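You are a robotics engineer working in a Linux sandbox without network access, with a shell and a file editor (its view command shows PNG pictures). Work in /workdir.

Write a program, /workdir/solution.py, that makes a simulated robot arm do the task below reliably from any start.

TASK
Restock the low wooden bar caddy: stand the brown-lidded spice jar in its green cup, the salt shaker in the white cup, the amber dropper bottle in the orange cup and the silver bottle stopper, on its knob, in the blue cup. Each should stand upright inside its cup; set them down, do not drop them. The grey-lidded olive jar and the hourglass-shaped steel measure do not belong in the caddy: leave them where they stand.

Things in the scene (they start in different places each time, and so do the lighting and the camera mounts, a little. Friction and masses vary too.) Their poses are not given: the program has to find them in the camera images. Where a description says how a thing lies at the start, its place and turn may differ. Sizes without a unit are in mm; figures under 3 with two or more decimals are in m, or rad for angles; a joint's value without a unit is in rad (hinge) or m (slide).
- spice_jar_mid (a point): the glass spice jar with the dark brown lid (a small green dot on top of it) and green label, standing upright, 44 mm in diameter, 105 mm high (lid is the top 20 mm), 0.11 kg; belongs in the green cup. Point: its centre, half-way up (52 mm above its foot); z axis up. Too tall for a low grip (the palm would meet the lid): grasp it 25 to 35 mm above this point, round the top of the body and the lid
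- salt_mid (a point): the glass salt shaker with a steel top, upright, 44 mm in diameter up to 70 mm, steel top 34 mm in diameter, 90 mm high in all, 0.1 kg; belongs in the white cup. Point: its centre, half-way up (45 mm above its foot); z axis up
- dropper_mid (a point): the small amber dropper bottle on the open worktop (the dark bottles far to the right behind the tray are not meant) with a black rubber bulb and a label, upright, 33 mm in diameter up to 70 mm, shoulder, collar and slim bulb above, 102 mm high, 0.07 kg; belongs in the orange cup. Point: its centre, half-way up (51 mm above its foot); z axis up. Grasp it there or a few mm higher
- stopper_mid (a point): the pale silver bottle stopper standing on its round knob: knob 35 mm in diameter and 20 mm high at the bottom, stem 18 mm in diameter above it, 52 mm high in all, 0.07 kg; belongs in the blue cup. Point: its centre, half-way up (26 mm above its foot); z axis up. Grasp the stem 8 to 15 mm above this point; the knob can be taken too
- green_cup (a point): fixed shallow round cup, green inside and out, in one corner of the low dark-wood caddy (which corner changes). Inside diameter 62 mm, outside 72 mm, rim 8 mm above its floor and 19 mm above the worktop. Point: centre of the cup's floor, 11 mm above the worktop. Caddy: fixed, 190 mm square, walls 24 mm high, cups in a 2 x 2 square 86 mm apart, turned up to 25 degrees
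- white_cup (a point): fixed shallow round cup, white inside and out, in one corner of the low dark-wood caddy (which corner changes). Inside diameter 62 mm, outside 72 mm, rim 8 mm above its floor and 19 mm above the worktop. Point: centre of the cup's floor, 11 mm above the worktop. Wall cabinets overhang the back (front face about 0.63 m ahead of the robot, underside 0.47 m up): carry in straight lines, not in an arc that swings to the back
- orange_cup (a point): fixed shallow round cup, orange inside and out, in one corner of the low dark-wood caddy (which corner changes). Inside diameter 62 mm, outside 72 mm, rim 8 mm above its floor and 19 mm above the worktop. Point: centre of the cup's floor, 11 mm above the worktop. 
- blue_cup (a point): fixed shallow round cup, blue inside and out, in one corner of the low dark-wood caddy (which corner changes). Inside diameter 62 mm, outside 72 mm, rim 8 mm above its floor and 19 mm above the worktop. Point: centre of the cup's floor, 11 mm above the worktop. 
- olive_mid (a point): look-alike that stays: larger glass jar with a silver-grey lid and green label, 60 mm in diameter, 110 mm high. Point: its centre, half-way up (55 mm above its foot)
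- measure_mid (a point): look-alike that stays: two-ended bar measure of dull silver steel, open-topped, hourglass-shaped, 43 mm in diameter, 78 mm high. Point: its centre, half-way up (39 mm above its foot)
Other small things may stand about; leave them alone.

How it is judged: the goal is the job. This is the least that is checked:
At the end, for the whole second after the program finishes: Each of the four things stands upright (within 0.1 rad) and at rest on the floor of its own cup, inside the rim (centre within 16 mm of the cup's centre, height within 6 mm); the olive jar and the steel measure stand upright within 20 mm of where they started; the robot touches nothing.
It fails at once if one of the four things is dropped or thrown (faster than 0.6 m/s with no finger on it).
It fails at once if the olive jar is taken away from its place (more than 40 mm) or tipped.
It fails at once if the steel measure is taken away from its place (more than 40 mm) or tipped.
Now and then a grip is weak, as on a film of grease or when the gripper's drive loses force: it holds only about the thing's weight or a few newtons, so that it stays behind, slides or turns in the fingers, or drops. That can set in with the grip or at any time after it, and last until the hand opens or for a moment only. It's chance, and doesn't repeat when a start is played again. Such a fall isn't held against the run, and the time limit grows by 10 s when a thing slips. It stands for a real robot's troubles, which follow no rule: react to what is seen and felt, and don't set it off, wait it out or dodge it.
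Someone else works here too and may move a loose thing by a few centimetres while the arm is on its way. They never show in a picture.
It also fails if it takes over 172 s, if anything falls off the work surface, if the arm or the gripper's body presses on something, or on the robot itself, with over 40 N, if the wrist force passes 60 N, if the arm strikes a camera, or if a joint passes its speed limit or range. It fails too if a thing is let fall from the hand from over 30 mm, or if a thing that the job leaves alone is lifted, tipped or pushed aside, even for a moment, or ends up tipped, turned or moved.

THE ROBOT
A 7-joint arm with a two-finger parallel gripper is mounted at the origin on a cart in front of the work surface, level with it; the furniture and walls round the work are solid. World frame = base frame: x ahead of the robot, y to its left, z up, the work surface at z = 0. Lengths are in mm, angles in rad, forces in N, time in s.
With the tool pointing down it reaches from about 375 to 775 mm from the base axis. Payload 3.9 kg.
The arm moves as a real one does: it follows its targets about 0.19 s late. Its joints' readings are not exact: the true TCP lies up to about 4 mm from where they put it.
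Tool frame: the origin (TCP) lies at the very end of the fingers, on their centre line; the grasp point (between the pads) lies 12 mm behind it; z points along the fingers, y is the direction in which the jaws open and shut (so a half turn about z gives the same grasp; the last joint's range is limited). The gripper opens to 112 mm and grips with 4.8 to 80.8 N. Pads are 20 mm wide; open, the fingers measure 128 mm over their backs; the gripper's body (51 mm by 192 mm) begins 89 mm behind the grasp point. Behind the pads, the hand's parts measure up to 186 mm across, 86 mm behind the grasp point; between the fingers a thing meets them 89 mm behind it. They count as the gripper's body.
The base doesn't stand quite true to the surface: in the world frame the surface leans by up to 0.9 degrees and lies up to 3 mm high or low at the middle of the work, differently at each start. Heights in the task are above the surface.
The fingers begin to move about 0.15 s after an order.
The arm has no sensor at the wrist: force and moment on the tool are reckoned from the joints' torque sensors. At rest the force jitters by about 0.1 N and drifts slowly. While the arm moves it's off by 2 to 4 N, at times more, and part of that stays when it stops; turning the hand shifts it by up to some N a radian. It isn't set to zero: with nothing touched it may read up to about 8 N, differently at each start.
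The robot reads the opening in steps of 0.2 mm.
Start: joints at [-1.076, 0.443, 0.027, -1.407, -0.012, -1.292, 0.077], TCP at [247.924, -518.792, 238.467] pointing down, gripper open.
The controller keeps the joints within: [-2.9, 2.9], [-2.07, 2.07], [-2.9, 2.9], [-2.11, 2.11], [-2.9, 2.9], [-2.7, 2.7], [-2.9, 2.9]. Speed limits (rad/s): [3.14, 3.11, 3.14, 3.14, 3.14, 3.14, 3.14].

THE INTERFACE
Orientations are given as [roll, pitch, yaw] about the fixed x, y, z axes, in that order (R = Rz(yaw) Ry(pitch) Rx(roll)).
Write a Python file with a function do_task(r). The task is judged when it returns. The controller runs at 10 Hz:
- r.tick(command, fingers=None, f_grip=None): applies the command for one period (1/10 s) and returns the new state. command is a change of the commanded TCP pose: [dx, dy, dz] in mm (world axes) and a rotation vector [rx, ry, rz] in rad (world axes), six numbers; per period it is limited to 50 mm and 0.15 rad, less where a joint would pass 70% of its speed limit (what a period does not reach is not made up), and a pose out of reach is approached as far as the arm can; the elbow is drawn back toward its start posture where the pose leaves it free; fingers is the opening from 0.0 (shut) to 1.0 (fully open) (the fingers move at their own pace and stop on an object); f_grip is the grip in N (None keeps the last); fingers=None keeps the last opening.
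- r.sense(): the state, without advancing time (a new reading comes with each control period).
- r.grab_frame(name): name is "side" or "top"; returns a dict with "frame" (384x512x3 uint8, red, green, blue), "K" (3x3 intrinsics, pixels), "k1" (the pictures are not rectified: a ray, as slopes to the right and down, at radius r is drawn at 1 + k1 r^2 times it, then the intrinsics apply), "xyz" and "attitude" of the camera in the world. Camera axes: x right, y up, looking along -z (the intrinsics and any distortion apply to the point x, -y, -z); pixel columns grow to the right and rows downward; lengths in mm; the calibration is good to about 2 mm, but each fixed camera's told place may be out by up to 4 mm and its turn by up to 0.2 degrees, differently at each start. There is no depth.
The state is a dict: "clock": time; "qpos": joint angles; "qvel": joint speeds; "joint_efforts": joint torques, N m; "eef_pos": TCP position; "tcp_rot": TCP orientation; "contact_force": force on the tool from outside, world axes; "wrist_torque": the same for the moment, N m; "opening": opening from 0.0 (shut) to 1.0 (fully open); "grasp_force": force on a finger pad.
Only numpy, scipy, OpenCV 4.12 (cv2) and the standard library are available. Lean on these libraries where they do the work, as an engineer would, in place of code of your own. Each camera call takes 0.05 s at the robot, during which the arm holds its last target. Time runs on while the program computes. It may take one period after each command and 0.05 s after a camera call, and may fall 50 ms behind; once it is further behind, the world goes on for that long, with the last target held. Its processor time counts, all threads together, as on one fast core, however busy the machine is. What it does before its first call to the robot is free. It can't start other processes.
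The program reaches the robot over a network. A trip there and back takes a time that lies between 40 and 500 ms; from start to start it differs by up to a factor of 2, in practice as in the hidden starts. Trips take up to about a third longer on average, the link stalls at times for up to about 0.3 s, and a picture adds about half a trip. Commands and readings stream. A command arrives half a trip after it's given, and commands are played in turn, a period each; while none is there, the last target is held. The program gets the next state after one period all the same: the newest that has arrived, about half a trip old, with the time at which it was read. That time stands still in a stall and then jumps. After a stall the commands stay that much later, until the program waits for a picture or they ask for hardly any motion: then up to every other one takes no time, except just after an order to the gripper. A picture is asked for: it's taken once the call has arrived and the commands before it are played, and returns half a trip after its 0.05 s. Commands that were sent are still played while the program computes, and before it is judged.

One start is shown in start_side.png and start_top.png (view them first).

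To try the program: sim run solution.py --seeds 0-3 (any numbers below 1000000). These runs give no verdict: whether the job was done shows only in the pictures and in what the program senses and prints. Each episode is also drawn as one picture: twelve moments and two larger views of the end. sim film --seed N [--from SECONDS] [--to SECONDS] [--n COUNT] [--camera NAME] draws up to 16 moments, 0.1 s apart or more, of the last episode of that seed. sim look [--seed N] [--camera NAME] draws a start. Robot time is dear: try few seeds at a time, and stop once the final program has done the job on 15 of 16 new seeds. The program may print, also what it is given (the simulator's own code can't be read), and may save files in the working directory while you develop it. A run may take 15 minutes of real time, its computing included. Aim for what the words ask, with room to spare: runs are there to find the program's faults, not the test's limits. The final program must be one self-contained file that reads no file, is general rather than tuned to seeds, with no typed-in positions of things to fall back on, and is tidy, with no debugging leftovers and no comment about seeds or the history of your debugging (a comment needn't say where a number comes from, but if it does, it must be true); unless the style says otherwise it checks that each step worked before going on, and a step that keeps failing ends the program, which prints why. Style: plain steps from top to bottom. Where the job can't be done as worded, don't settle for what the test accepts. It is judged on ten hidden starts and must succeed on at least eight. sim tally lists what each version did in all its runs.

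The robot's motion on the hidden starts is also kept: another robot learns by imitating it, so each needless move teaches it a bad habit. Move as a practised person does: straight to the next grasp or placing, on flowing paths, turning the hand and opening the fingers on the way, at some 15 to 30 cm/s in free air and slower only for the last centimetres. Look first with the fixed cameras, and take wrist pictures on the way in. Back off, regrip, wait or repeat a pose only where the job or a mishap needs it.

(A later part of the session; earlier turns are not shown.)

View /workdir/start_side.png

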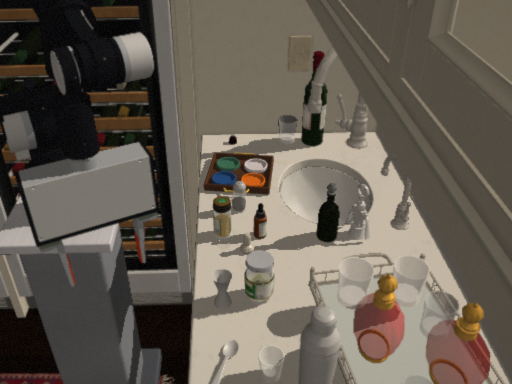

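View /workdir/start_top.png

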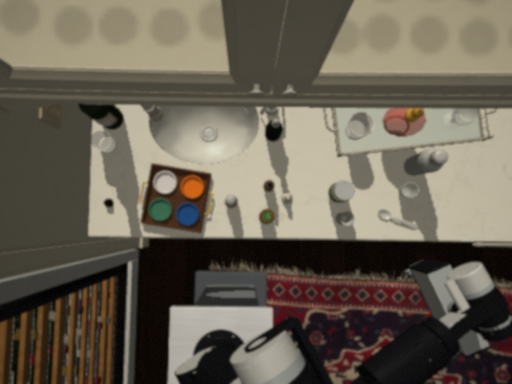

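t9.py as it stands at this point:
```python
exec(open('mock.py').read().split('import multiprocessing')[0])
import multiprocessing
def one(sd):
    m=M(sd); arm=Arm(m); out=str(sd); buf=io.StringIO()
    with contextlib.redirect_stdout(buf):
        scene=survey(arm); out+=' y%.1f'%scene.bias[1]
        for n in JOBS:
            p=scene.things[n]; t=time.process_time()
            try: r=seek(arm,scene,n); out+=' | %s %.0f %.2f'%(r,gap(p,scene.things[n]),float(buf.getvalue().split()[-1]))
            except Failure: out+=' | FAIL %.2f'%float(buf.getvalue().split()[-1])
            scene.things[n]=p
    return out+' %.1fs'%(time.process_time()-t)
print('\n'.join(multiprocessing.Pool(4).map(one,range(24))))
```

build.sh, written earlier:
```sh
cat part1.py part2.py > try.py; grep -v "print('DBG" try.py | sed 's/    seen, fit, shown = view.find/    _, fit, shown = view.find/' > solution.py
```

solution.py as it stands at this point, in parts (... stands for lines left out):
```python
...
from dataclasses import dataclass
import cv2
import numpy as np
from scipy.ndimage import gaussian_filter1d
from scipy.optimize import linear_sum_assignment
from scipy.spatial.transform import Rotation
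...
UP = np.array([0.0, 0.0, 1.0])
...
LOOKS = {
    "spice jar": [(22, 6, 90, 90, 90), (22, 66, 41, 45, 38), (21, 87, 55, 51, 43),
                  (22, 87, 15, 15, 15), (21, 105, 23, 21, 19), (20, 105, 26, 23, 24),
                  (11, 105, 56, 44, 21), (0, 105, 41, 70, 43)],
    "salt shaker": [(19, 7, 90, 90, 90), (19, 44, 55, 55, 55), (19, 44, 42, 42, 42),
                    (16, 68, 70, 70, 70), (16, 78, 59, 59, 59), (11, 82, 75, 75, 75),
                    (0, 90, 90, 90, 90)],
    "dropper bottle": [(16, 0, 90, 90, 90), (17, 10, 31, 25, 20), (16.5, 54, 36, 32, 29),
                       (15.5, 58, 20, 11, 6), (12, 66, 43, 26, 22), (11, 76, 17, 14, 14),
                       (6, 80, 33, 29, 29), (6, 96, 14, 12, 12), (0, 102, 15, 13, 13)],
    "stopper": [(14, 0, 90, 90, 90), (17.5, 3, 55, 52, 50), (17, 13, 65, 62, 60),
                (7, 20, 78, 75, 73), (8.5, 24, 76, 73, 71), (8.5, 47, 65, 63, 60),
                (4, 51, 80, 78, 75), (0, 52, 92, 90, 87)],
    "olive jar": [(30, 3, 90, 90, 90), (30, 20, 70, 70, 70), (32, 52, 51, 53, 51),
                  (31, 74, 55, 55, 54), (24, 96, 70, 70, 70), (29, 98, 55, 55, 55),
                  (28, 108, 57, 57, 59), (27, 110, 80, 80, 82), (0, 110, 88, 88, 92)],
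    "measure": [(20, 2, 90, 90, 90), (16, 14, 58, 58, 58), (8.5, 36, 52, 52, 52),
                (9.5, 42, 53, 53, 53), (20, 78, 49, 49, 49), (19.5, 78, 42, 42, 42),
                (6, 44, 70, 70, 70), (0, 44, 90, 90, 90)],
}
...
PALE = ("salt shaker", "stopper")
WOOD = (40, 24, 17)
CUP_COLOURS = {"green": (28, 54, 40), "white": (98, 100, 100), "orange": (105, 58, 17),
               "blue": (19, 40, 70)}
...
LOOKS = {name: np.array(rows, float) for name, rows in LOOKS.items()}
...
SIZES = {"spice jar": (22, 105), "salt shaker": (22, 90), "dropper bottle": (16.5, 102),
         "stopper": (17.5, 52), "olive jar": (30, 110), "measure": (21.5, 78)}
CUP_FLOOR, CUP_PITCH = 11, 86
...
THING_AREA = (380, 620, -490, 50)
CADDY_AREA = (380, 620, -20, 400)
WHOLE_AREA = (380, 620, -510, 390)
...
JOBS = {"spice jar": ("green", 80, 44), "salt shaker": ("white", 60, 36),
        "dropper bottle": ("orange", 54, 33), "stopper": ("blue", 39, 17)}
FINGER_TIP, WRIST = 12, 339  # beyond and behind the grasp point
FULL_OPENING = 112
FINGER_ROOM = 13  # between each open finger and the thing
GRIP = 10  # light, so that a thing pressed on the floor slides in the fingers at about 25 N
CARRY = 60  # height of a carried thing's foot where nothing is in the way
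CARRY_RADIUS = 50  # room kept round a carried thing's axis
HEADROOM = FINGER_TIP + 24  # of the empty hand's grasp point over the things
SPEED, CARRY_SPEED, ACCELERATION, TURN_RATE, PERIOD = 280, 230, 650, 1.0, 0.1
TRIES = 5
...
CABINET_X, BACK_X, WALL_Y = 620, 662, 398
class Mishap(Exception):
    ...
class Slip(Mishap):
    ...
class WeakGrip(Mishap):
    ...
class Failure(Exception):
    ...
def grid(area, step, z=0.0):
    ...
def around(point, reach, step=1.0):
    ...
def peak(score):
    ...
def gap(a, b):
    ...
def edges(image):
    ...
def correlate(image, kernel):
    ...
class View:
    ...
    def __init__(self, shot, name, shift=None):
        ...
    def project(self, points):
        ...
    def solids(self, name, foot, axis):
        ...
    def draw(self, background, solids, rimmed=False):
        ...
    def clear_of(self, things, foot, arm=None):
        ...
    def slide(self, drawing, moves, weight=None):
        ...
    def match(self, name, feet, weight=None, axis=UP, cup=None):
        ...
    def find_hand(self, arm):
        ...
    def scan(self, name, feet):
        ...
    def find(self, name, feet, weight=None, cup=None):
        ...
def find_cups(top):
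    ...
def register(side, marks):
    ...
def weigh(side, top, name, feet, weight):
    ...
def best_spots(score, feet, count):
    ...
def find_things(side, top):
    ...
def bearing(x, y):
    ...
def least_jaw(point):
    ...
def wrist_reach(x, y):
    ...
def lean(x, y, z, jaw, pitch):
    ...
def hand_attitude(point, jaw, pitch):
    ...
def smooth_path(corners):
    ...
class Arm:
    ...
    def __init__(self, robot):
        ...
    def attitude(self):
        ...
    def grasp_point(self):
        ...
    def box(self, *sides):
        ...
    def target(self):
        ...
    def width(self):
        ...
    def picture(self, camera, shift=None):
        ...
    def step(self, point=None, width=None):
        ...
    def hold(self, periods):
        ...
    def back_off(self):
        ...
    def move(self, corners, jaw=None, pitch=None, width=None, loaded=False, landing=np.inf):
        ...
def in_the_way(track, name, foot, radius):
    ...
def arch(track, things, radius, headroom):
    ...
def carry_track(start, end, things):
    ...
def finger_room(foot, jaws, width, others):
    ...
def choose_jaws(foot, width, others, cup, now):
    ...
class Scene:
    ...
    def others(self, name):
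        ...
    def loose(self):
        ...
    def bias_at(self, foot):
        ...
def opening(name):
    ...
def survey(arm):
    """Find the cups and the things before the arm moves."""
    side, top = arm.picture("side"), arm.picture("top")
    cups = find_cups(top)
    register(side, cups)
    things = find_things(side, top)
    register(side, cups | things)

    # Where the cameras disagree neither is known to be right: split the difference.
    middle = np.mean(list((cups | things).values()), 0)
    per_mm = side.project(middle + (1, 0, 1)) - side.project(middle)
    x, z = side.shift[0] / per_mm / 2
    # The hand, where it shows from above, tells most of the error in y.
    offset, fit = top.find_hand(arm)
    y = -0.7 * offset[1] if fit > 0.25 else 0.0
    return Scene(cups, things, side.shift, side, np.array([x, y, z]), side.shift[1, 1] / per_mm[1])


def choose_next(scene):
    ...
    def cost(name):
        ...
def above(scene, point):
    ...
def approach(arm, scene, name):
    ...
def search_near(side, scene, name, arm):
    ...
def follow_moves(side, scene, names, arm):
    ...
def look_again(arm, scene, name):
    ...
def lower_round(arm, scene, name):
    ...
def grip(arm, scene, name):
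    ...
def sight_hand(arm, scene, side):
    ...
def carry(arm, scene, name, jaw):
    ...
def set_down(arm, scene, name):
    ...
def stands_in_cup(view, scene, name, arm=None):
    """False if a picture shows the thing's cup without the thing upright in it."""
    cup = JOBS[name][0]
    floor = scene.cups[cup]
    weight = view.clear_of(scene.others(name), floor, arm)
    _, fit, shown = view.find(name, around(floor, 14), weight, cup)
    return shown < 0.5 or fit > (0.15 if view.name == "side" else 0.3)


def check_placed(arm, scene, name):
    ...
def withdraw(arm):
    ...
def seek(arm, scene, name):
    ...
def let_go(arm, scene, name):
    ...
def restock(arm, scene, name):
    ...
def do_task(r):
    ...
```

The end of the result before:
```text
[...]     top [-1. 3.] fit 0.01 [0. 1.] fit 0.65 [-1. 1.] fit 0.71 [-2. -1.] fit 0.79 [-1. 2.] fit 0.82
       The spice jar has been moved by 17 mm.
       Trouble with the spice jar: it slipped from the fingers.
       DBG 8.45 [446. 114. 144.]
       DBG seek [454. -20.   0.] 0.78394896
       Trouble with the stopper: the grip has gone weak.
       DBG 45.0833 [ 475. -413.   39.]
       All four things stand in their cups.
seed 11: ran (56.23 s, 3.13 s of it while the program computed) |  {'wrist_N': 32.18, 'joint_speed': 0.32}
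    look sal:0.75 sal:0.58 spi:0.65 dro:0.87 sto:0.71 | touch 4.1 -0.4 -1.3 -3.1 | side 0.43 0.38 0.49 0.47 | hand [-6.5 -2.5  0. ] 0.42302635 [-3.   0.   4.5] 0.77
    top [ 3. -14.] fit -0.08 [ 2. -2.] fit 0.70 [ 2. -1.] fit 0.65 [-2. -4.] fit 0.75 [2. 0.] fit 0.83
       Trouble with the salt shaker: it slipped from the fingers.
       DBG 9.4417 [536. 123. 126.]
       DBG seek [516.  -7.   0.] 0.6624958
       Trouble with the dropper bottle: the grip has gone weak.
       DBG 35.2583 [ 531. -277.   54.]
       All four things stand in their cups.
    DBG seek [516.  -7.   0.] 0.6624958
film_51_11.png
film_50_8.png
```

```bash
cd /workdir; bash build.sh; grep -n "DBG\|DEBUG\|pickle\|open(" solution.py; wc -l solution.py; md5sum solution.py; sed -n '1,/- moving/p' solution.py
```

```bash
cd /workdir; sim tally
```

```text
869 solution.py
c36432b53ee2e1c6f1ed3ce8532fe828  solution.py
"""Restock the bar caddy: find the things with the two fixed cameras, then carry each to its cup.

Lengths are in mm, angles in rad, forces in N. Positions are kept as the top camera sees them
(the "map"); the side camera and the arm are registered to that map as the job goes on.
"""
from dataclasses import dataclass

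import cv2
import numpy as np
from scipy.ndimage import gaussian_filter1d
from scipy.optimize import linear_sum_assignment
from scipy.spatial.transform import Rotation

cv2.setNumThreads(1)

UP = np.array([0.0, 0.0, 1.0])

# How things look: the outline of a turned body from foot to top. Each row is a radius, a height
# and the colour of the band that ends there, in percent of the worktop's red, green and blue.
# The first row's colour is that of the background.
LOOKS = {
    "spice jar": [(22, 6, 90, 90, 90), (22, 66, 41, 45, 38), (21, 87, 55, 51, 43),
                  (22, 87, 15, 15, 15), (21, 105, 23, 21, 19), (20, 105, 26, 23, 24),
                  (11, 105, 56, 44, 21), (0, 105, 41, 70, 43)],
    "salt shaker": [(19, 7, 90, 90, 90), (19, 44, 55, 55, 55), (19, 44, 42, 42, 42),
                    (16, 68, 70, 70, 70), (16, 78, 59, 59, 59), (11, 82, 75, 75, 75),
                    (0, 90, 90, 90, 90)],
    "dropper bottle": [(16, 0, 90, 90, 90), (17, 10, 31, 25, 20), (16.5, 54, 36, 32, 29),
                       (15.5, 58, 20, 11, 6), (12, 66, 43, 26, 22), (11, 76, 17, 14, 14),
                       (6, 80, 33, 29, 29), (6, 96, 14, 12, 12), (0, 102, 15, 13, 13)],
    "stopper": [(14, 0, 90, 90, 90), (17.5, 3, 55, 52, 50), (17, 13, 65, 62, 60),
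                (7, 20, 78, 75, 73), (8.5, 24, 76, 73, 71), (8.5, 47, 65, 63, 60),
                (4, 51, 80, 78, 75), (0, 52, 92, 90, 87)],
    "olive jar": [(30, 3, 90, 90, 90), (30, 20, 70, 70, 70), (32, 52, 51, 53, 51),
                  (31, 74, 55, 55, 54), (24, 96, 70, 70, 70), (29, 98, 55, 55, 55),
                  (28, 108, 57, 57, 59), (27, 110, 80, 80, 82), (0, 110, 88, 88, 92)],
    "measure": [(20, 2, 90, 90, 90), (16, 14, 58, 58, 58), (8.5, 36, 52, 52, 52),
                (9.5, 42, 53, 53, 53), (20, 78, 49, 49, 49), (19.5, 78, 42, 42, 42),
                (6, 44, 70, 70, 70), (0, 44, 90, 90, 90)],
}
# These may also show bright against a shadow or, lit from the front, only by a dark rim.
PALE = ("salt shaker", "stopper")
WOOD = (40, 24, 17)
CUP_COLOURS = {"green": (28, 54, 40), "white": (98, 100, 100), "orange": (105, 58, 17),
               "blue": (19, 40, 70)}
for _cup, _colour in CUP_COLOURS.items():
    LOOKS[_cup] = [(36, 0, *WOOD), (36, 8, *np.multiply(_colour, 0.6)), (0, 8, *_colour)]
LOOKS = {name: np.array(rows, float) for name, rows in LOOKS.items()}

# Radius and height of the things on the open worktop.
SIZES = {"spice jar": (22, 105), "salt shaker": (22, 90), "dropper bottle": (16.5, 102),
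         "stopper": (17.5, 52), "olive jar": (30, 110), "measure": (21.5, 78)}
CUP_FLOOR, CUP_PITCH = 11, 86

# Stretches of the worktop that are searched: x from, x to, y from, y to.
THING_AREA = (380, 620, -490, 50)
CADDY_AREA = (380, 620, -20, 400)
WHOLE_AREA = (380, 620, -510, 390)

# For each thing to be moved: its cup, the height at which it is gripped, and its width there.
JOBS = {"spice jar": ("green", 80, 44), "salt shaker": ("white", 60, 36),
        "dropper bottle": ("orange", 54, 33), "stopper": ("blue", 39, 17)}

FINGER_TIP, WRIST = 12, 339  # beyond and behind the grasp point
FULL_OPENING = 112
FINGER_ROOM = 13  # between each open finger and the thing
GRIP = 10  # light, so that a thing pressed on the floor slides in the fingers at about 25 N
CARRY = 60  # height of a carried thing's foot where nothing is in the way
CARRY_RADIUS = 50  # room kept round a carried thing's axis
HEADROOM = FINGER_TIP + 24  # of the empty hand's grasp point over the things
SPEED, CARRY_SPEED, ACCELERATION, TURN_RATE, PERIOD = 280, 230, 650, 1.0, 0.1
TRIES = 5

# Room left by the furniture: the wall cabinets, the tap and bottles at the back, the left wall.
CABINET_X, BACK_X, WALL_Y = 620, 662, 398


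class Mishap(Exception):
    """A step went wrong in a way that another try may mend."""


class Slip(Mishap):
    """The thing has slipped out of the fingers."""


class WeakGrip(Mishap):
    """The grip is felt to be weak while the thing still stands between the fingers."""


class Failure(Exception):
    """A step could not be done; the message says why."""


# ---------------------------------------------------------------- seeing

def grid(area, step, z=0.0):
    """Points that cover an area, as an array of rows by columns by 3."""
    x, y = np.meshgrid(np.arange(area[0], area[1] + 0.01, step),
                       np.arange(area[2], area[3] + 0.01, step), indexing="ij")
    return np.stack([x, y, np.full_like(x, z)], -1)


def around(point, reach, step=1.0):
    """A square grid about a point."""
    return grid((point[0] - reach, point[0] + reach, point[1] - reach, point[1] + reach),
                step, point[2])


def peak(score):
    return np.unravel_index(score.argmax(), score.shape)


def gap(a, b):
    """Level distance between points."""
    return np.linalg.norm((np.asarray(a) - b)[..., :2], axis=-1)


def edges(image):
    """Gradients of brightness and colour, levelled so that light and shade matter little."""
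    mix = np.float32([[1 / 3, 1 / 3, 1 / 3], [1, -1, 0], [0.35, 0.35, -0.7]])
    channels = cv2.transform(cv2.log(image + 0.15), mix)
    slope = np.dstack([cv2.Sobel(channels, -1, dx, 1 - dx, scale=1 / 8) for dx in (1, 0)])
    slope /= np.sqrt(np.einsum("ijk,ijk->ij", slope, slope) + 0.04 ** 2)[..., None]
    # The doubled angle matches an edge whichever side of it is the brighter.
    across, down = slope[..., 0], slope[..., 3]
    return np.dstack([slope, across ** 2 - down ** 2, 2 * across * down])


def correlate(image, kernel):
    return cv2.matchTemplate(np.ascontiguousarray(image), np.ascontiguousarray(kernel),
                             cv2.TM_CCORR)


class View:
    """One picture, in which things are found by matching the edges of a drawn model."""

    def __init__(self, shot, name, shift=None):
        self.name = name
        self.K, self.k1, self.place = shot["K"], shot["k1"], np.array(shot["xyz"], float)
        self.turn = Rotation.from_euler("xyz", shot["attitude"]).as_matrix()
        # Pixels by which this picture is off the map at y = 0, and more per mm of y.
        self.shift = np.zeros((2, 2)) if shift is None else shift
        image = shot["frame"].astype(np.float32)
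        u, v = np.rint(self.project(grid(THING_AREA, 10))).astype(int).reshape(-1, 2).T
        worktop = image[v, u][np.argsort(image[v, u].sum(1))]
        white = worktop[int(0.6 * len(u)):int(0.9 * len(u))].mean(0)
        self.edges = edges(cv2.GaussianBlur(image / white, (0, 0), 0.5))

    def project(self, points):
        c = (points - self.place) @ self.turn
        slope = np.stack([-c[..., 0], c[..., 1]], -1) / c[..., 2:]
        slope *= 1 + self.k1 * (slope ** 2).sum(-1, keepdims=True)
        return (slope * np.diag(self.K)[:2] + self.K[:2, 2]
                + self.shift[0] + points[..., 1:2] * self.shift[1])

    def solids(self, name, foot, axis):
        """A thing's model: the background's colour, and convex solids from far to near."""
        look = LOOKS[name]
        across = np.linalg.svd(axis[None])[2][1:]
        angles = np.linspace(0, 2 * np.pi, 24, endpoint=False)
        ring = np.stack([np.cos(angles), np.sin(angles)], 1) @ across
        rings = foot + look[:, 1, None, None] * axis + look[:, 0, None, None] * ring
        solids = []
        for i in range(1, len(look)):
            # The bottom of a hollow shows only from above.
            if self.name == "top" or look[i - 1, 1] == look[:i, 1].max():
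                ends = rings[i - 1:i + 1] if look[i, 1] > look[i - 1, 1] else rings[i - 1]
                solids.append((ends.reshape(-1, 3), look[i, 2:]))
        return look[0, 2:], solids[::1 if axis @ (self.place - foot) > 0 else -1]

    def draw(self, background, solids, rimmed=False):
        """A model's edges, the pixels it covers, and the corner of that patch."""
        fine, outlines = 4, [self.project(points) for points, _ in solids]
        corner = np.floor(np.vstack(outlines).min(0)).astype(int) - 3
        size = np.ceil(np.vstack(outlines).max(0)).astype(int) + 4 - corner
        labels = np.zeros(size[::-1] * fine, np.uint8)
        hulls = [cv2.convexHull(np.int32(np.rint(((outline - corner + 0.5) * fine - 0.5) * 16)))
                 for outline in outlines]
        if rimmed:
            cv2.polylines(labels, hulls, True, 1, fine, shift=4)
        for label, hull in enumerate(hulls, 2):
            cv2.fillConvexPoly(labels, hull, label, shift=4)
        colours = np.float32([background, (50, 50, 50), *(colour for _, colour in solids)]) / 100
        image = cv2.resize(colours.take(labels, 0), size, interpolation=cv2.INTER_AREA)
        image = cv2.GaussianBlur(image, (0, 0), 0.8 if self.name == "side" else 1.2)
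        cover = cv2.resize(np.float32(labels > 0), size, interpolation=cv2.INTER_AREA)
        cover = cv2.dilate(cover, np.ones((3, 3)))
        return edges(image) * cover[..., None], cover, corner

    def clear_of(self, things, foot, arm=None):
        """Weight of each pixel: 0 where the things or the hand may hide what stands at foot."""
        weight = np.ones(self.edges.shape[:2], np.uint8)
        solids = [points for name, other in things.items()
                  if self.name == "side" and other[1] < foot[1] - 20
                  for points, _ in self.solids(name, other, UP)[1]]
        if arm is not None:
            half = arm.width() / 2
            solids += [arm.box((-26, 26), (-96, 96), (-200, -86)),
                       arm.box((-10, 10), (half, half + 8), (-86, FINGER_TIP)),
                       arm.box((-10, 10), (-half, -half - 8), (-86, FINGER_TIP))]
        for points in solids:
            cv2.fillConvexPoly(weight, cv2.convexHull(np.int32(np.rint(self.project(points)))), 0)
        return np.float32(cv2.erode(weight, np.ones((3, 3))))

    def slide(self, drawing, moves, weight=None):
        """For each move of a drawing, in pixels: how well it fits, and how much of it shows."""
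        model, cover, corner = drawing
        low = (np.floor((corner + moves).min((0, 1))).astype(int) - 2).clip(0)
        high = np.ceil((corner + moves).max((0, 1))).astype(int) + 2 + cover.shape[::-1]
        window, at = np.s_[low[1]:high[1], low[0]:high[0]], np.float32(corner + moves - low)
        seen, power = self.edges[window], (model ** 2).sum(-1)
        weight = np.ones(seen.shape[:2], np.float32) if weight is None else weight[window]
        weighted = seen * weight[..., None]
        product = sum(correlate(weighted[..., i:i + 4], model[..., i:i + 4]) for i in (0, 4))
        shown = correlate(weight, power) / power.sum()
        busy = correlate(np.einsum("ijk,ijk->ij", weighted, seen), cover) / power.sum()
        fit = product / power.sum() / np.sqrt((shown + 0.05) * (busy + 0.1))
        return (cv2.remap(fit, at, None, cv2.INTER_CUBIC),
                cv2.remap(shown, at, None, cv2.INTER_LINEAR))

    def match(self, name, feet, weight=None, axis=UP, cup=None):
        """For each of a small grid of places: how well a thing fits, and how much of it shows."""
        middle, half = feet.mean((0, 1)), axis * LOOKS[name][:, 1].max() / 2
        background, solids = self.solids(name, middle, axis)
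        moves = self.project(feet + half) - self.project(middle + half)
        if cup is not None:
            return self.slide(self.draw(CUP_COLOURS[cup], solids), moves, weight)
        fit, shown = self.slide(self.draw(background, solids), moves, weight)
        if name in PALE and self.name == "side":
            lit = [(points, 0.6 * background + 0.4 * colour) for points, colour in solids]
            for drawing in self.draw(0.45 * background, solids), self.draw(background, lit, True):
                fit = np.maximum(fit, self.slide(drawing, moves, weight)[0])
        return fit, shown

    def find_hand(self, arm):
        """How far, across the picture, the hand's body is from the arm's reading; and the fit."""
        near = 25.5 * np.sign(arm.attitude()[:, 0] @ (self.place - arm.grasp_point()))
        solids = [(arm.box((-25.5, 25.5), (-96, 96), (-195, -93)), (13, 13, 13)),
                  (arm.box((near,), (-91, 91), (-195, -101)), (55, 55, 55)),
                  (arm.box((-25.5, 25.5), (-91, 91), (-195,)), (75, 75, 75))]
        offsets, background = grid((-16, 16, -16, 16), 0.5), (15, 15, 15)
        if self.name == "side":
            offsets, background = offsets[..., [0, 2, 1]], (50, 50, 50)
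        middle = solids[1][0].mean(0)
        moves = self.project(middle + offsets) - self.project(middle)
        fit = self.slide(self.draw(background, solids), moves)[0]
        return offsets[peak(fit)], fit.max()

    def scan(self, name, feet):
        """The fit over a large grid, with the model drawn anew for each part of it."""
        return np.block([[self.match(name, feet[i:i + 42, j:j + 38])[0]
                          for j in range(0, feet.shape[1], 38)]
                         for i in range(0, feet.shape[0], 42)])

    def find(self, name, feet, weight=None, cup=None):
        """The best of a grid of places, its fit, and how much of the thing shows there."""
        fit, shown = self.match(name, feet, weight, cup=cup)
        best = peak(fit)
        return feet[best], fit[best], shown[best]


def find_cups(top):
    """The centre of each cup's floor."""
    feet = grid(CADDY_AREA, 3.0, CUP_FLOOR)
    fits = {cup: top.scan(cup, feet) for cup in CUP_COLOURS}
    corners = np.array([1 + 1j, -1 + 1j, -1 - 1j, 1 - 1j]) * CUP_PITCH / 2

    # The square of four cups that fits best, whatever their colours.
    any_cup, best = np.max(list(fits.values()), 0), (-np.inf, None)
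    for angle in np.radians(np.arange(-30, 31, 2)):
        square = corners * np.exp(1j * angle)
        total = sum(cv2.warpAffine(any_cup, np.float32([[1, 0, -c.imag / 3], [0, 1, -c.real / 3]]),
                                   any_cup.shape[::-1]) for c in square)
        if total.max() > best[0]:
            best = total.max(), [feet[peak(total)] + (c.real, c.imag, 0) for c in square]

    # Which colour is in which corner.
    found = [[top.find(cup, around(corner, 5, 0.5)) for corner in best[1]] for cup in CUP_COLOURS]
    fit = np.array([[f[1] for f in row] for row in found])
    rows, columns = linear_sum_assignment(-fit)
    if fit[rows, columns].mean() < 0.5:
        raise Failure("the caddy's four cups are not to be seen")

    # Lay the true square over the four centres.
    centres = np.array([complex(*found[i][j][0][:2]) for i, j in zip(rows, columns)])
    turn = np.vdot(corners[columns], centres - centres.mean())
    centres = centres.mean() + corners[columns] * turn / abs(turn)
    return {cup: np.array([c.real, c.imag, CUP_FLOOR]) for cup, c in zip(CUP_COLOURS, centres)}


def register(side, marks):
    """Shift the side picture so that the marks appear in it where the map has them."""
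    side.shift, rows, offsets = np.zeros((2, 2)), [], []
    things = {name: foot for name, foot in marks.items() if name in SIZES}
    for name, foot in marks.items():
        seen, fit, shown = side.find(name, around(foot, 22), side.clear_of(things, foot))
        if fit > 0.5 and shown > 0.7:
            rows.append([1, foot[1]])
            offsets.append(side.project(seen) - side.project(foot))
    if len(rows) < 2:
        raise Failure("the two cameras do not agree on the scene")
    side.shift = np.linalg.lstsq(np.array(rows + [[0, 150]]), np.array(offsets + [[0, 0]]),
                                 rcond=None)[0]


def weigh(side, top, name, feet, weight):
    """Best place for a thing by both pictures, and the mean fit; what is hidden counts as fair."""
    fit, shown = side.match(name, feet, weight)
    side_fit = shown * fit + (1 - shown) * 0.55
    score = (top.match(name, feet)[0] + cv2.dilate(side_fit, np.ones((5, 3)))) / 2
    return feet[peak(score)], score.max()


def best_spots(score, feet, count):
    """The highest separate peaks of a score, with their places."""
    score, spots = score.copy(), []
    for _ in range(count):
        spots.append((score.max(), feet[peak(score)]))
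        score[gap(feet, spots[-1][1]) < 35] = -1
    return spots


def find_things(side, top):
    """The foot of each thing on the open worktop."""
    feet = grid(THING_AREA, 3.0)
    spots = []
    for name in SIZES:
        score = top.scan(name, feet) + 0.5 * cv2.dilate(side.scan(name, feet), np.ones((3, 3)))
        spots += best_spots(score, feet, 5)
    sites = []
    for _, spot in sorted(spots, key=lambda s: -s[0]):
        if len(sites) < 11 and all(gap(spot, site) > 35 for site in sites):
            sites.append(spot)

    # Share the sites out among the things, and again once it is known which hides which.
    things = {}
    for _ in range(2):
        weights = [side.clear_of(things, site) for site in sites]
        found = [[weigh(side, top, name, around(site, 12, 1.5), weight)
                  for site, weight in zip(sites, weights)] for name in SIZES]
        fit = np.array([[f[1] for f in row] for row in found])
        rows, columns = linear_sum_assignment(-fit)
        things = {name: found[i][j][0] for name, i, j in zip(SIZES, rows, columns)}
    for name, i, j in zip(SIZES, rows, columns):
        if fit[i, j] < 0.4:
            raise Failure(f"the {name} is not to be seen")
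    return things


# ---------------------------------------------------------------- moving
```

```text
version 1, probe.py: 4 runs, on seeds 0-3; peak wrist force 0 N, highest fall 0 mm, largest shift of a thing to be left alone 0 mm
version 2, probe.py: 20 runs, on seeds 4-23; peak wrist force 0 N, highest fall 0 mm, largest shift of a thing to be left alone 0 mm
version 3, dev.py: 1 runs, on seeds 8; peak wrist force 37 N, highest fall 15 mm, largest shift of a thing to be left alone 0 mm
version 4, dev.py: 1 runs, on seeds 8; peak wrist force 0 N, highest fall 0 mm, largest shift of a thing to be left alone 0 mm
version 5, dev.py: 1 runs, on seeds 8; peak wrist force 30 N, highest fall 0 mm, largest shift of a thing to be left alone 0 mm
version 6, dev.py: 4 runs, on seeds 7-10; peak wrist force 24 N, highest fall 0 mm, largest shift of a thing to be left alone 0 mm
version 7, dev.py: 4 runs, on seeds 7-10; peak wrist force 30 N, highest fall 0 mm, largest shift of a thing to be left alone 0 mm
version 8, dev.py: 6 runs, on seeds 18-23; peak wrist force 30 N, highest fall 0 mm, largest shift of a thing to be left alone 0 mm
version 9, dev.py: 8 runs, on seeds 100-107; peak wrist force 30 N, highest fall 0 mm, largest shift of a thing to be left alone 0 mm
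version 10, dev.py: 2 runs, on seeds 8,11; peak wrist force 32 N, highest fall 41 mm, largest shift of a thing to be left alone 0 mm
The program as it stands hasn't run.
```

```bash
cd /workdir; python - <<'E'
def rep(a,b):
    global s
    assert s.count(a)==1,(a,s.count(a)); s=s.replace(a,b)
s=open('part1.py').read()
rep('def solids(self, name, foot, axis):','def solids(self, name, foot):')
rep('convex solids from far to near','convex solids from foot to top')
rep('        across = np.linalg.svd(axis[None])[2][1:]\n','')
rep('np.stack([np.cos(angles), np.sin(angles)], 1) @ across','np.stack([np.cos(angles), np.sin(angles), np.zeros_like(angles)], 1)')
rep('None, None] * axis +','None, None] * UP +')
rep('solids[::1 if axis @ (self.place - foot) > 0 else -1]','solids')
rep('self.solids(name, other, UP)','self.solids(name, other)')
rep('weight=None, axis=UP, cup=None','weight=None, cup=None')
rep('axis * LOOKS[name]','UP * LOOKS[name]')
rep('self.solids(name, middle, axis)','self.solids(name, middle)')
rep('weight, cup=cup)','weight, cup)')
rep('''    """Shift the side picture so that the marks appear in it where the map has them."""''','''    """Shift the side picture so that the marks appear where the map has them; count those used."""''')
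rep('''    if len(rows) < 2:
        raise Failure("the two cameras do not agree on the scene")
''','')
rep('''                                 rcond=None)[0]
''','''                                 rcond=None)[0]
    return len(rows)
''')
open('part1.py','w').write(s)
s=open('part2.py').read()
rep('''    register(side, cups | things)
''','''    if register(side, cups | things) < 2:
        raise Failure("the two cameras do not agree on the scene")
''')
open('part2.py','w').write(s)
E
bash build.sh; awk 'length>100' solution.py; OMP_NUM_THREADS=1 python t9.py | cut -c1-90 | tail -6 && sim run solution.py --seeds 200-207
```

```text
18 y-3.8 | False 0 0.81 | False 1 0.76 | False 3 0.82 | False 2 0.86 0.3s
19 y-3.8 | False 0 0.82 | False 3 0.76 | False 2 0.76 | False 2 0.84 0.3s
20 y5.6 | False 2 0.76 | False 1 0.58 | False 2 0.73 | False 0 0.54 0.3s
21 y-1.0 | False 0 0.83 | False 1 0.78 | False 1 0.85 | False 0 0.85 0.3s
22 y1.8 | False 0 0.80 | False 1 0.79 | False 1 0.88 | False 2 0.85 0.3s
23 y1.0 | False 0 0.81 | False 0 0.63 | False 1 0.84 | False 1 0.56 0.3s
seed 200: ran (45.04 s, 1.96 s of it while the program computed)
  peaks (forces smoothed over 0.04 s; joint_speed as a share of its limit): {'wrist_N': 24.77, 'joint_speed': 0.43}
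  printed:
    All four things stand in their cups.
seed 201: ran (42.51 s, 2.24 s of it while the program computed)
  peaks (forces smoothed over 0.04 s; joint_speed as a share of its limit): {'wrist_N': 29.01, 'joint_speed': 0.34}
  printed:
    All four things stand in their cups.
seed 202: ran (40.63 s, 2.1 s of it while the program computed)
  peaks (forces smoothed over 0.04 s; joint_speed as a share of its limit): {'wrist_N': 24.86, 'joint_speed': 0.33}
  printed:
    All four things stand in their cups.
seed 203: ran (42.57 s, 2.67 s of it while the program computed)
  peaks (forces smoothed over 0.04 s; joint_speed as a share of its limit): {'wrist_N': 28.26, 'joint_speed': 0.19}; upsets: ['spice_jar was moved 23 mm at 4.9 s']
  printed:
    The spice jar has been moved by 22 mm.
    Trouble with the spice jar: it slipped from the fingers.
    All four things stand in their cups.
seed 204: ran (45.43 s, 2.12 s of it while the program computed)
  peaks (forces smoothed over 0.04 s; joint_speed as a share of its limit): {'wrist_N': 29.34, 'joint_speed': 0.4}
  printed:
    All four things stand in their cups.
seed 205: ran (47.15 s, 2.22 s of it while the program computed)
  peaks (forces smoothed over 0.04 s; joint_speed as a share of its limit): {'wrist_N': 28.81, 'joint_speed': 0.34}; upsets: ['spice_jar was moved 21 mm at 3.8 s']
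  printed:
    The spice jar has been moved by 22 mm.
    Trouble with the stopper: the grip is weak.
    All four things stand in their cups.
seed 206: ran (50.08 s, 2.12 s of it while the program computed)
  peaks (forces smoothed over 0.04 s; joint_speed as a share of its limit): {'wrist_N': 25.8, 'joint_speed': 0.2}; upsets: ['spice_jar was moved 22 mm at 4.5 s']
  printed:
    The spice jar has been moved by 22 mm.
    Trouble with the salt shaker: it slipped from the fingers.
    All four things stand in their cups.
seed 207: ran (43.29 s, 2.41 s of it while the program computed)
  peaks (forces smoothed over 0.04 s; joint_speed as a share of its limit): {'wrist_N': 27.45, 'joint_speed': 0.33}; upsets: ['spice_jar was moved 16 mm at 4.1 s']
  printed:
    The spice jar has been moved by 16 mm.
    All four things stand in their cups.
seed 200 drawn, picture: /workdir/pics/film_59_200.png
seed 201 drawn, picture: /workdir/pics/film_59_201.png
seed 202 drawn, picture: /workdir/pics/film_59_202.png
seed 203 drawn, picture: /workdir/pics/film_59_203.png
seed 204 drawn, picture: /workdir/pics/film_59_204.png
seed 205 drawn, picture: /workdir/pics/film_59_205.png
seed 206 drawn, picture: /workdir/pics/film_59_206.png
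seed 207 drawn, picture: /workdir/pics/film_59_207.png
8 run
```

```bash
cd /workdir; sim run solution.py --seeds 208-215 | grep -v "drawn\|printed:"; sim tally | tail -2; cat > ends.py <<'E'
import cv2,glob,sys,numpy as np
ims=[]
for sd in map(int,sys.argv[2:]):
    im=cv2.imread(sorted(glob.glob('pics/film_*_%d.png'%sd))[-1]); e=im[675:]
    t=cv2.resize(e[130:300,130:450],None,fx=2,fy=2,interpolation=cv2.INTER_CUBIC); s=cv2.resize(e[115:285,820:990],None,fx=2,fy=2,interpolation=cv2.INTER_CUBIC)
    o=np.hstack([t,s]); cv2.putText(o,str(sd),(5,25),0,.8,(0,0,255),2); ims.append(o)
cv2.imwrite(sys.argv[1],np.vstack([np.hstack(ims[i:i+2]) for i in range(0,len(ims),2)]))
E
python ends.py a.png {200..207}; python ends.py b.png {208..215}
```

View /workdir/a.png

View /workdir/b.png

```text
seed 208: ran (47.51 s, 2.13 s of it while the program computed)
  peaks (forces smoothed over 0.04 s; joint_speed as a share of its limit): {'wrist_N': 29.59, 'joint_speed': 0.44}
    Trouble with the dropper bottle: the grip has gone weak.
    All four things stand in their cups.
seed 209: ran (41.53 s, 1.98 s of it while the program computed)
  peaks (forces smoothed over 0.04 s; joint_speed as a share of its limit): {'wrist_N': 26.34, 'joint_speed': 0.36}
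    All four things stand in their cups.
seed 210: ran (46.32 s, 2.28 s of it while the program computed)
  peaks (forces smoothed over 0.04 s; joint_speed as a share of its limit): {'wrist_N': 27.12, 'joint_speed': 0.4}; upsets: ['spice_jar was moved 23 mm at 4.1 s']
    Trouble with the stopper: the grip has gone weak.
    The spice jar has been moved by 22 mm.
    All four things stand in their cups.
seed 211: ran (41.96 s, 2.59 s of it while the program computed)
  peaks (forces smoothed over 0.04 s; joint_speed as a share of its limit): {'wrist_N': 27.43, 'joint_speed': 0.33}; upsets: ['spice_jar was moved 22 mm at 4.0 s']
    The spice jar has been moved by 23 mm.
    All four things stand in their cups.
seed 212: ran (44.45 s, 2.42 s of it while the program computed)
  peaks (forces smoothed over 0.04 s; joint_speed as a share of its limit): {'wrist_N': 28.56, 'joint_speed': 0.33}
    All four things stand in their cups.
seed 213: ran (48.28 s, 2.11 s of it while the program computed)
  peaks (forces smoothed over 0.04 s; joint_speed as a share of its limit): {'wrist_N': 28.71, 'joint_speed': 0.23}
    All four things stand in their cups.
seed 214: ran (41.57 s, 2.2 s of it while the program computed)
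  peaks (forces smoothed over 0.04 s; joint_speed as a share of its limit): {'wrist_N': 31.31, 'joint_speed': 0.33}; upsets: ['spice_jar was moved 24 mm at 4.1 s']
    The spice jar has been moved by 24 mm.
    Trouble with the stopper: the grip has gone weak.
    All four things stand in their cups.
seed 215: ran (43.63 s, 2.2 s of it while the program computed)
  peaks (forces smoothed over 0.04 s; joint_speed as a share of its limit): {'wrist_N': 27.57, 'joint_speed': 0.43}; upsets: ['spice_jar was moved 25 mm at 4.2 s']
    The spice jar has been moved by 25 mm.
    Trouble with the stopper: the grip has gone weak.
    All four things stand in their cups.
8 run
version 10, dev.py: 2 runs, on seeds 8,11; peak wrist force 32 N, highest fall 41 mm, largest shift of a thing to be left alone 0 mm
version 11, solution.py as it stands: 16 runs, on seeds 200-215; peak wrist force 31 N, highest fall 0 mm, largest shift of a thing to be left alone 0 mm
```

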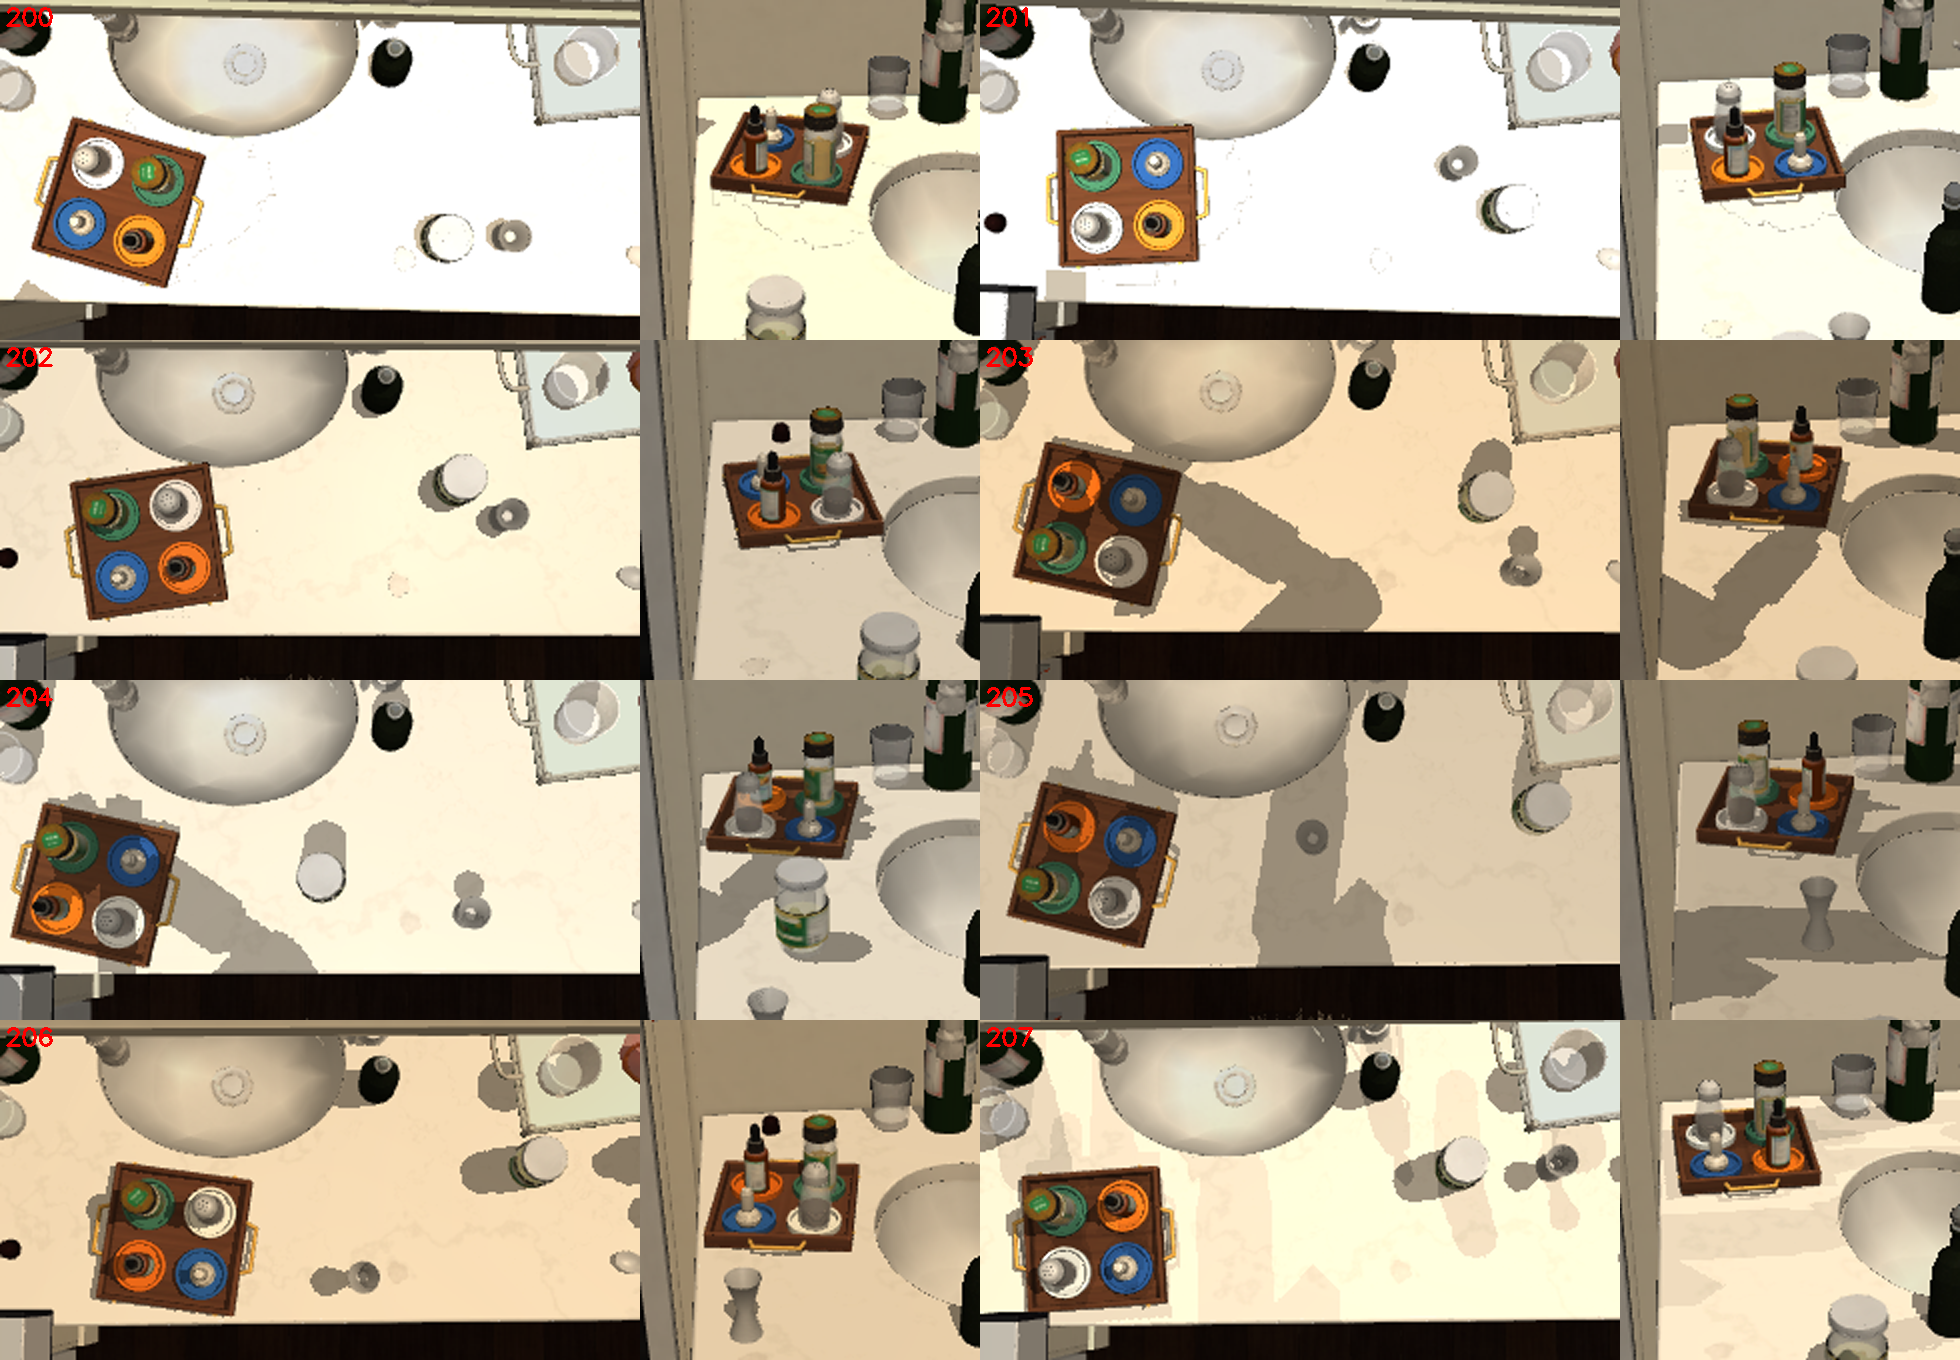

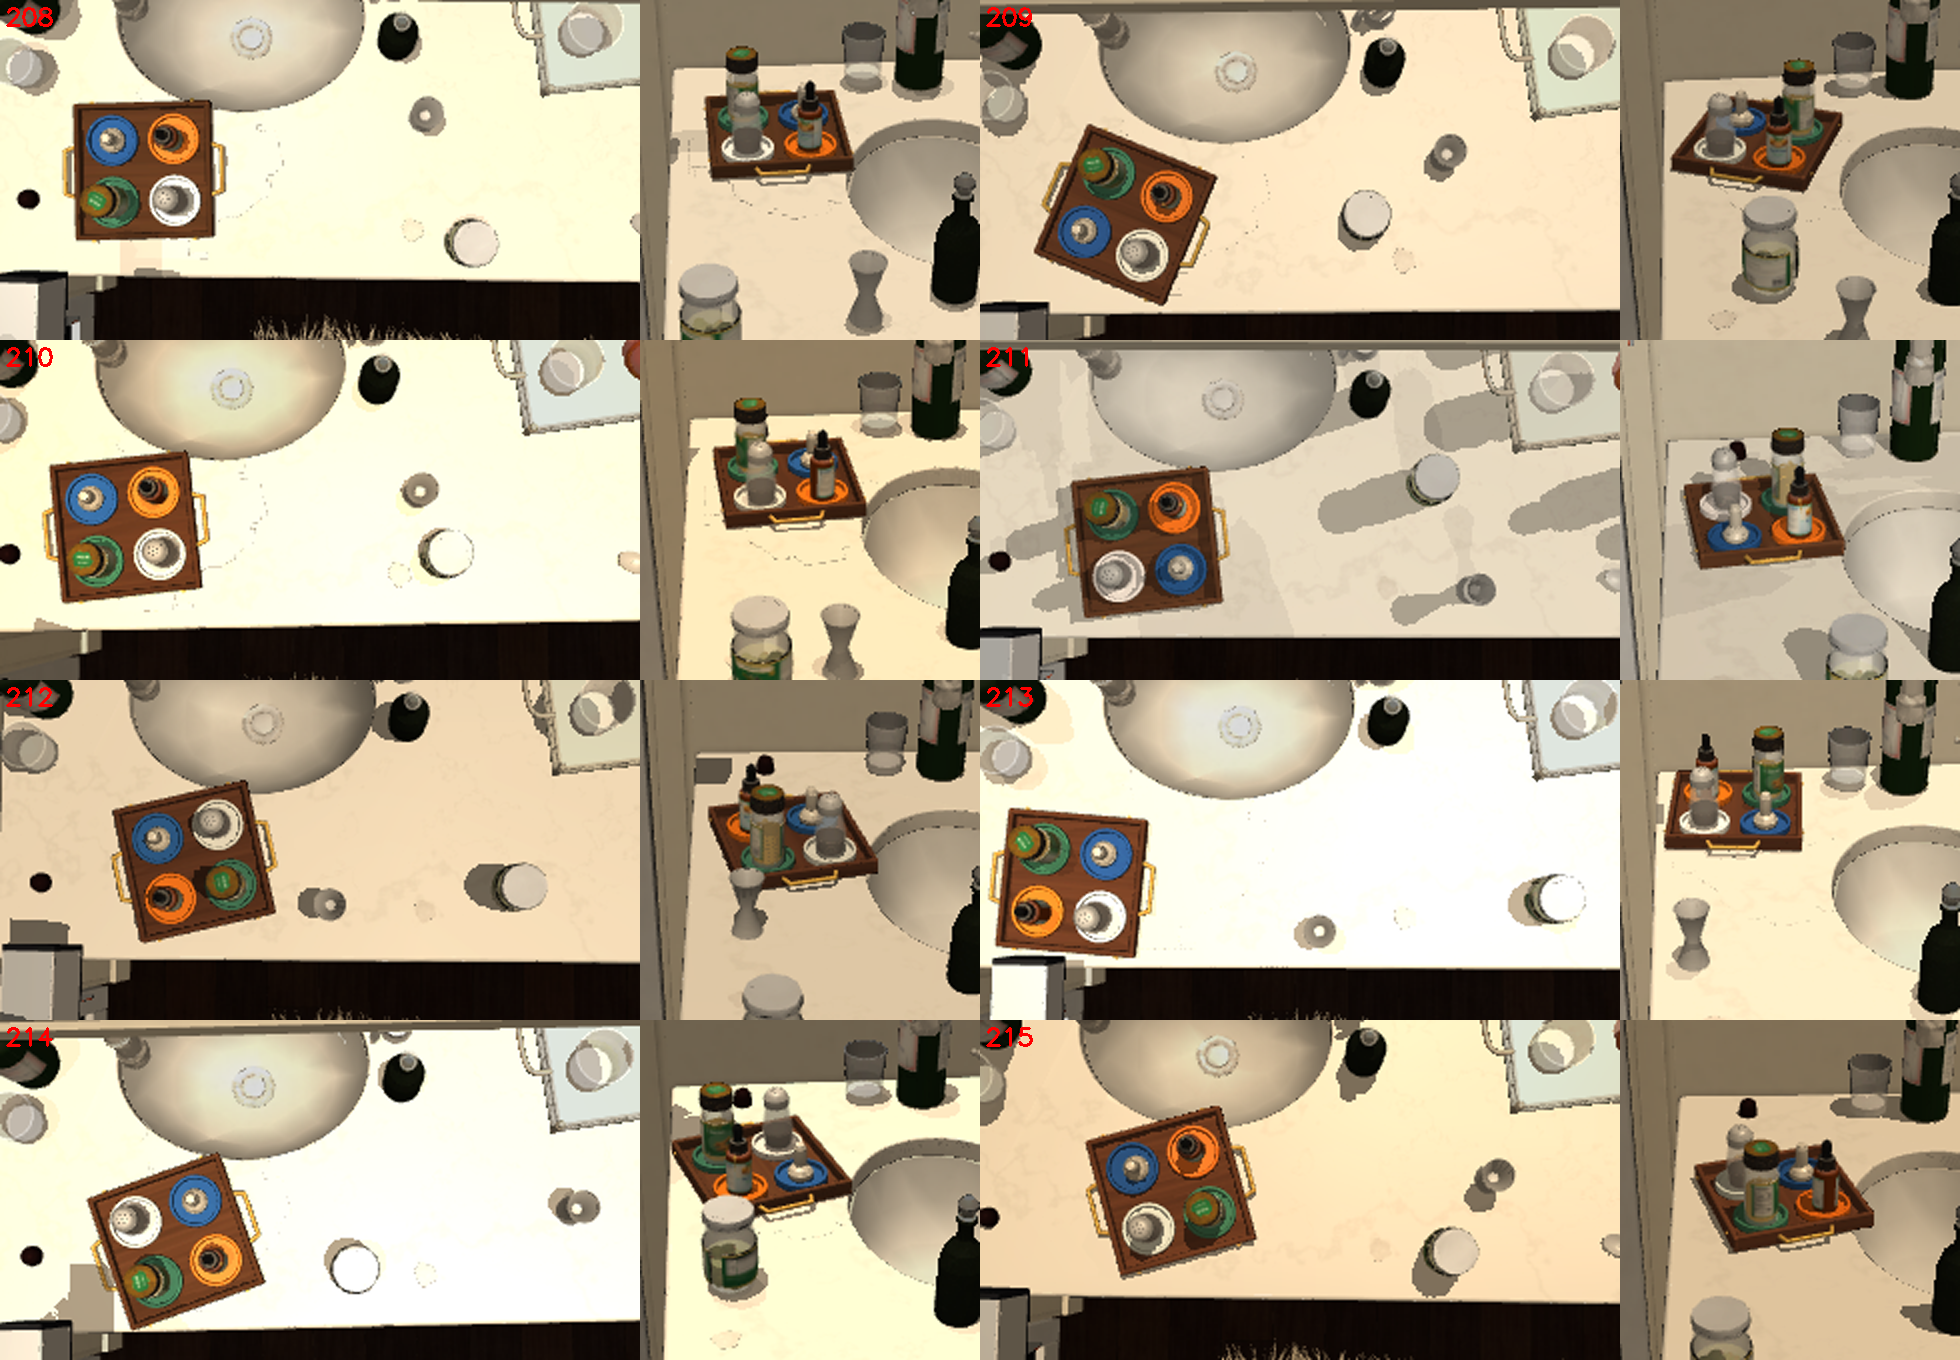

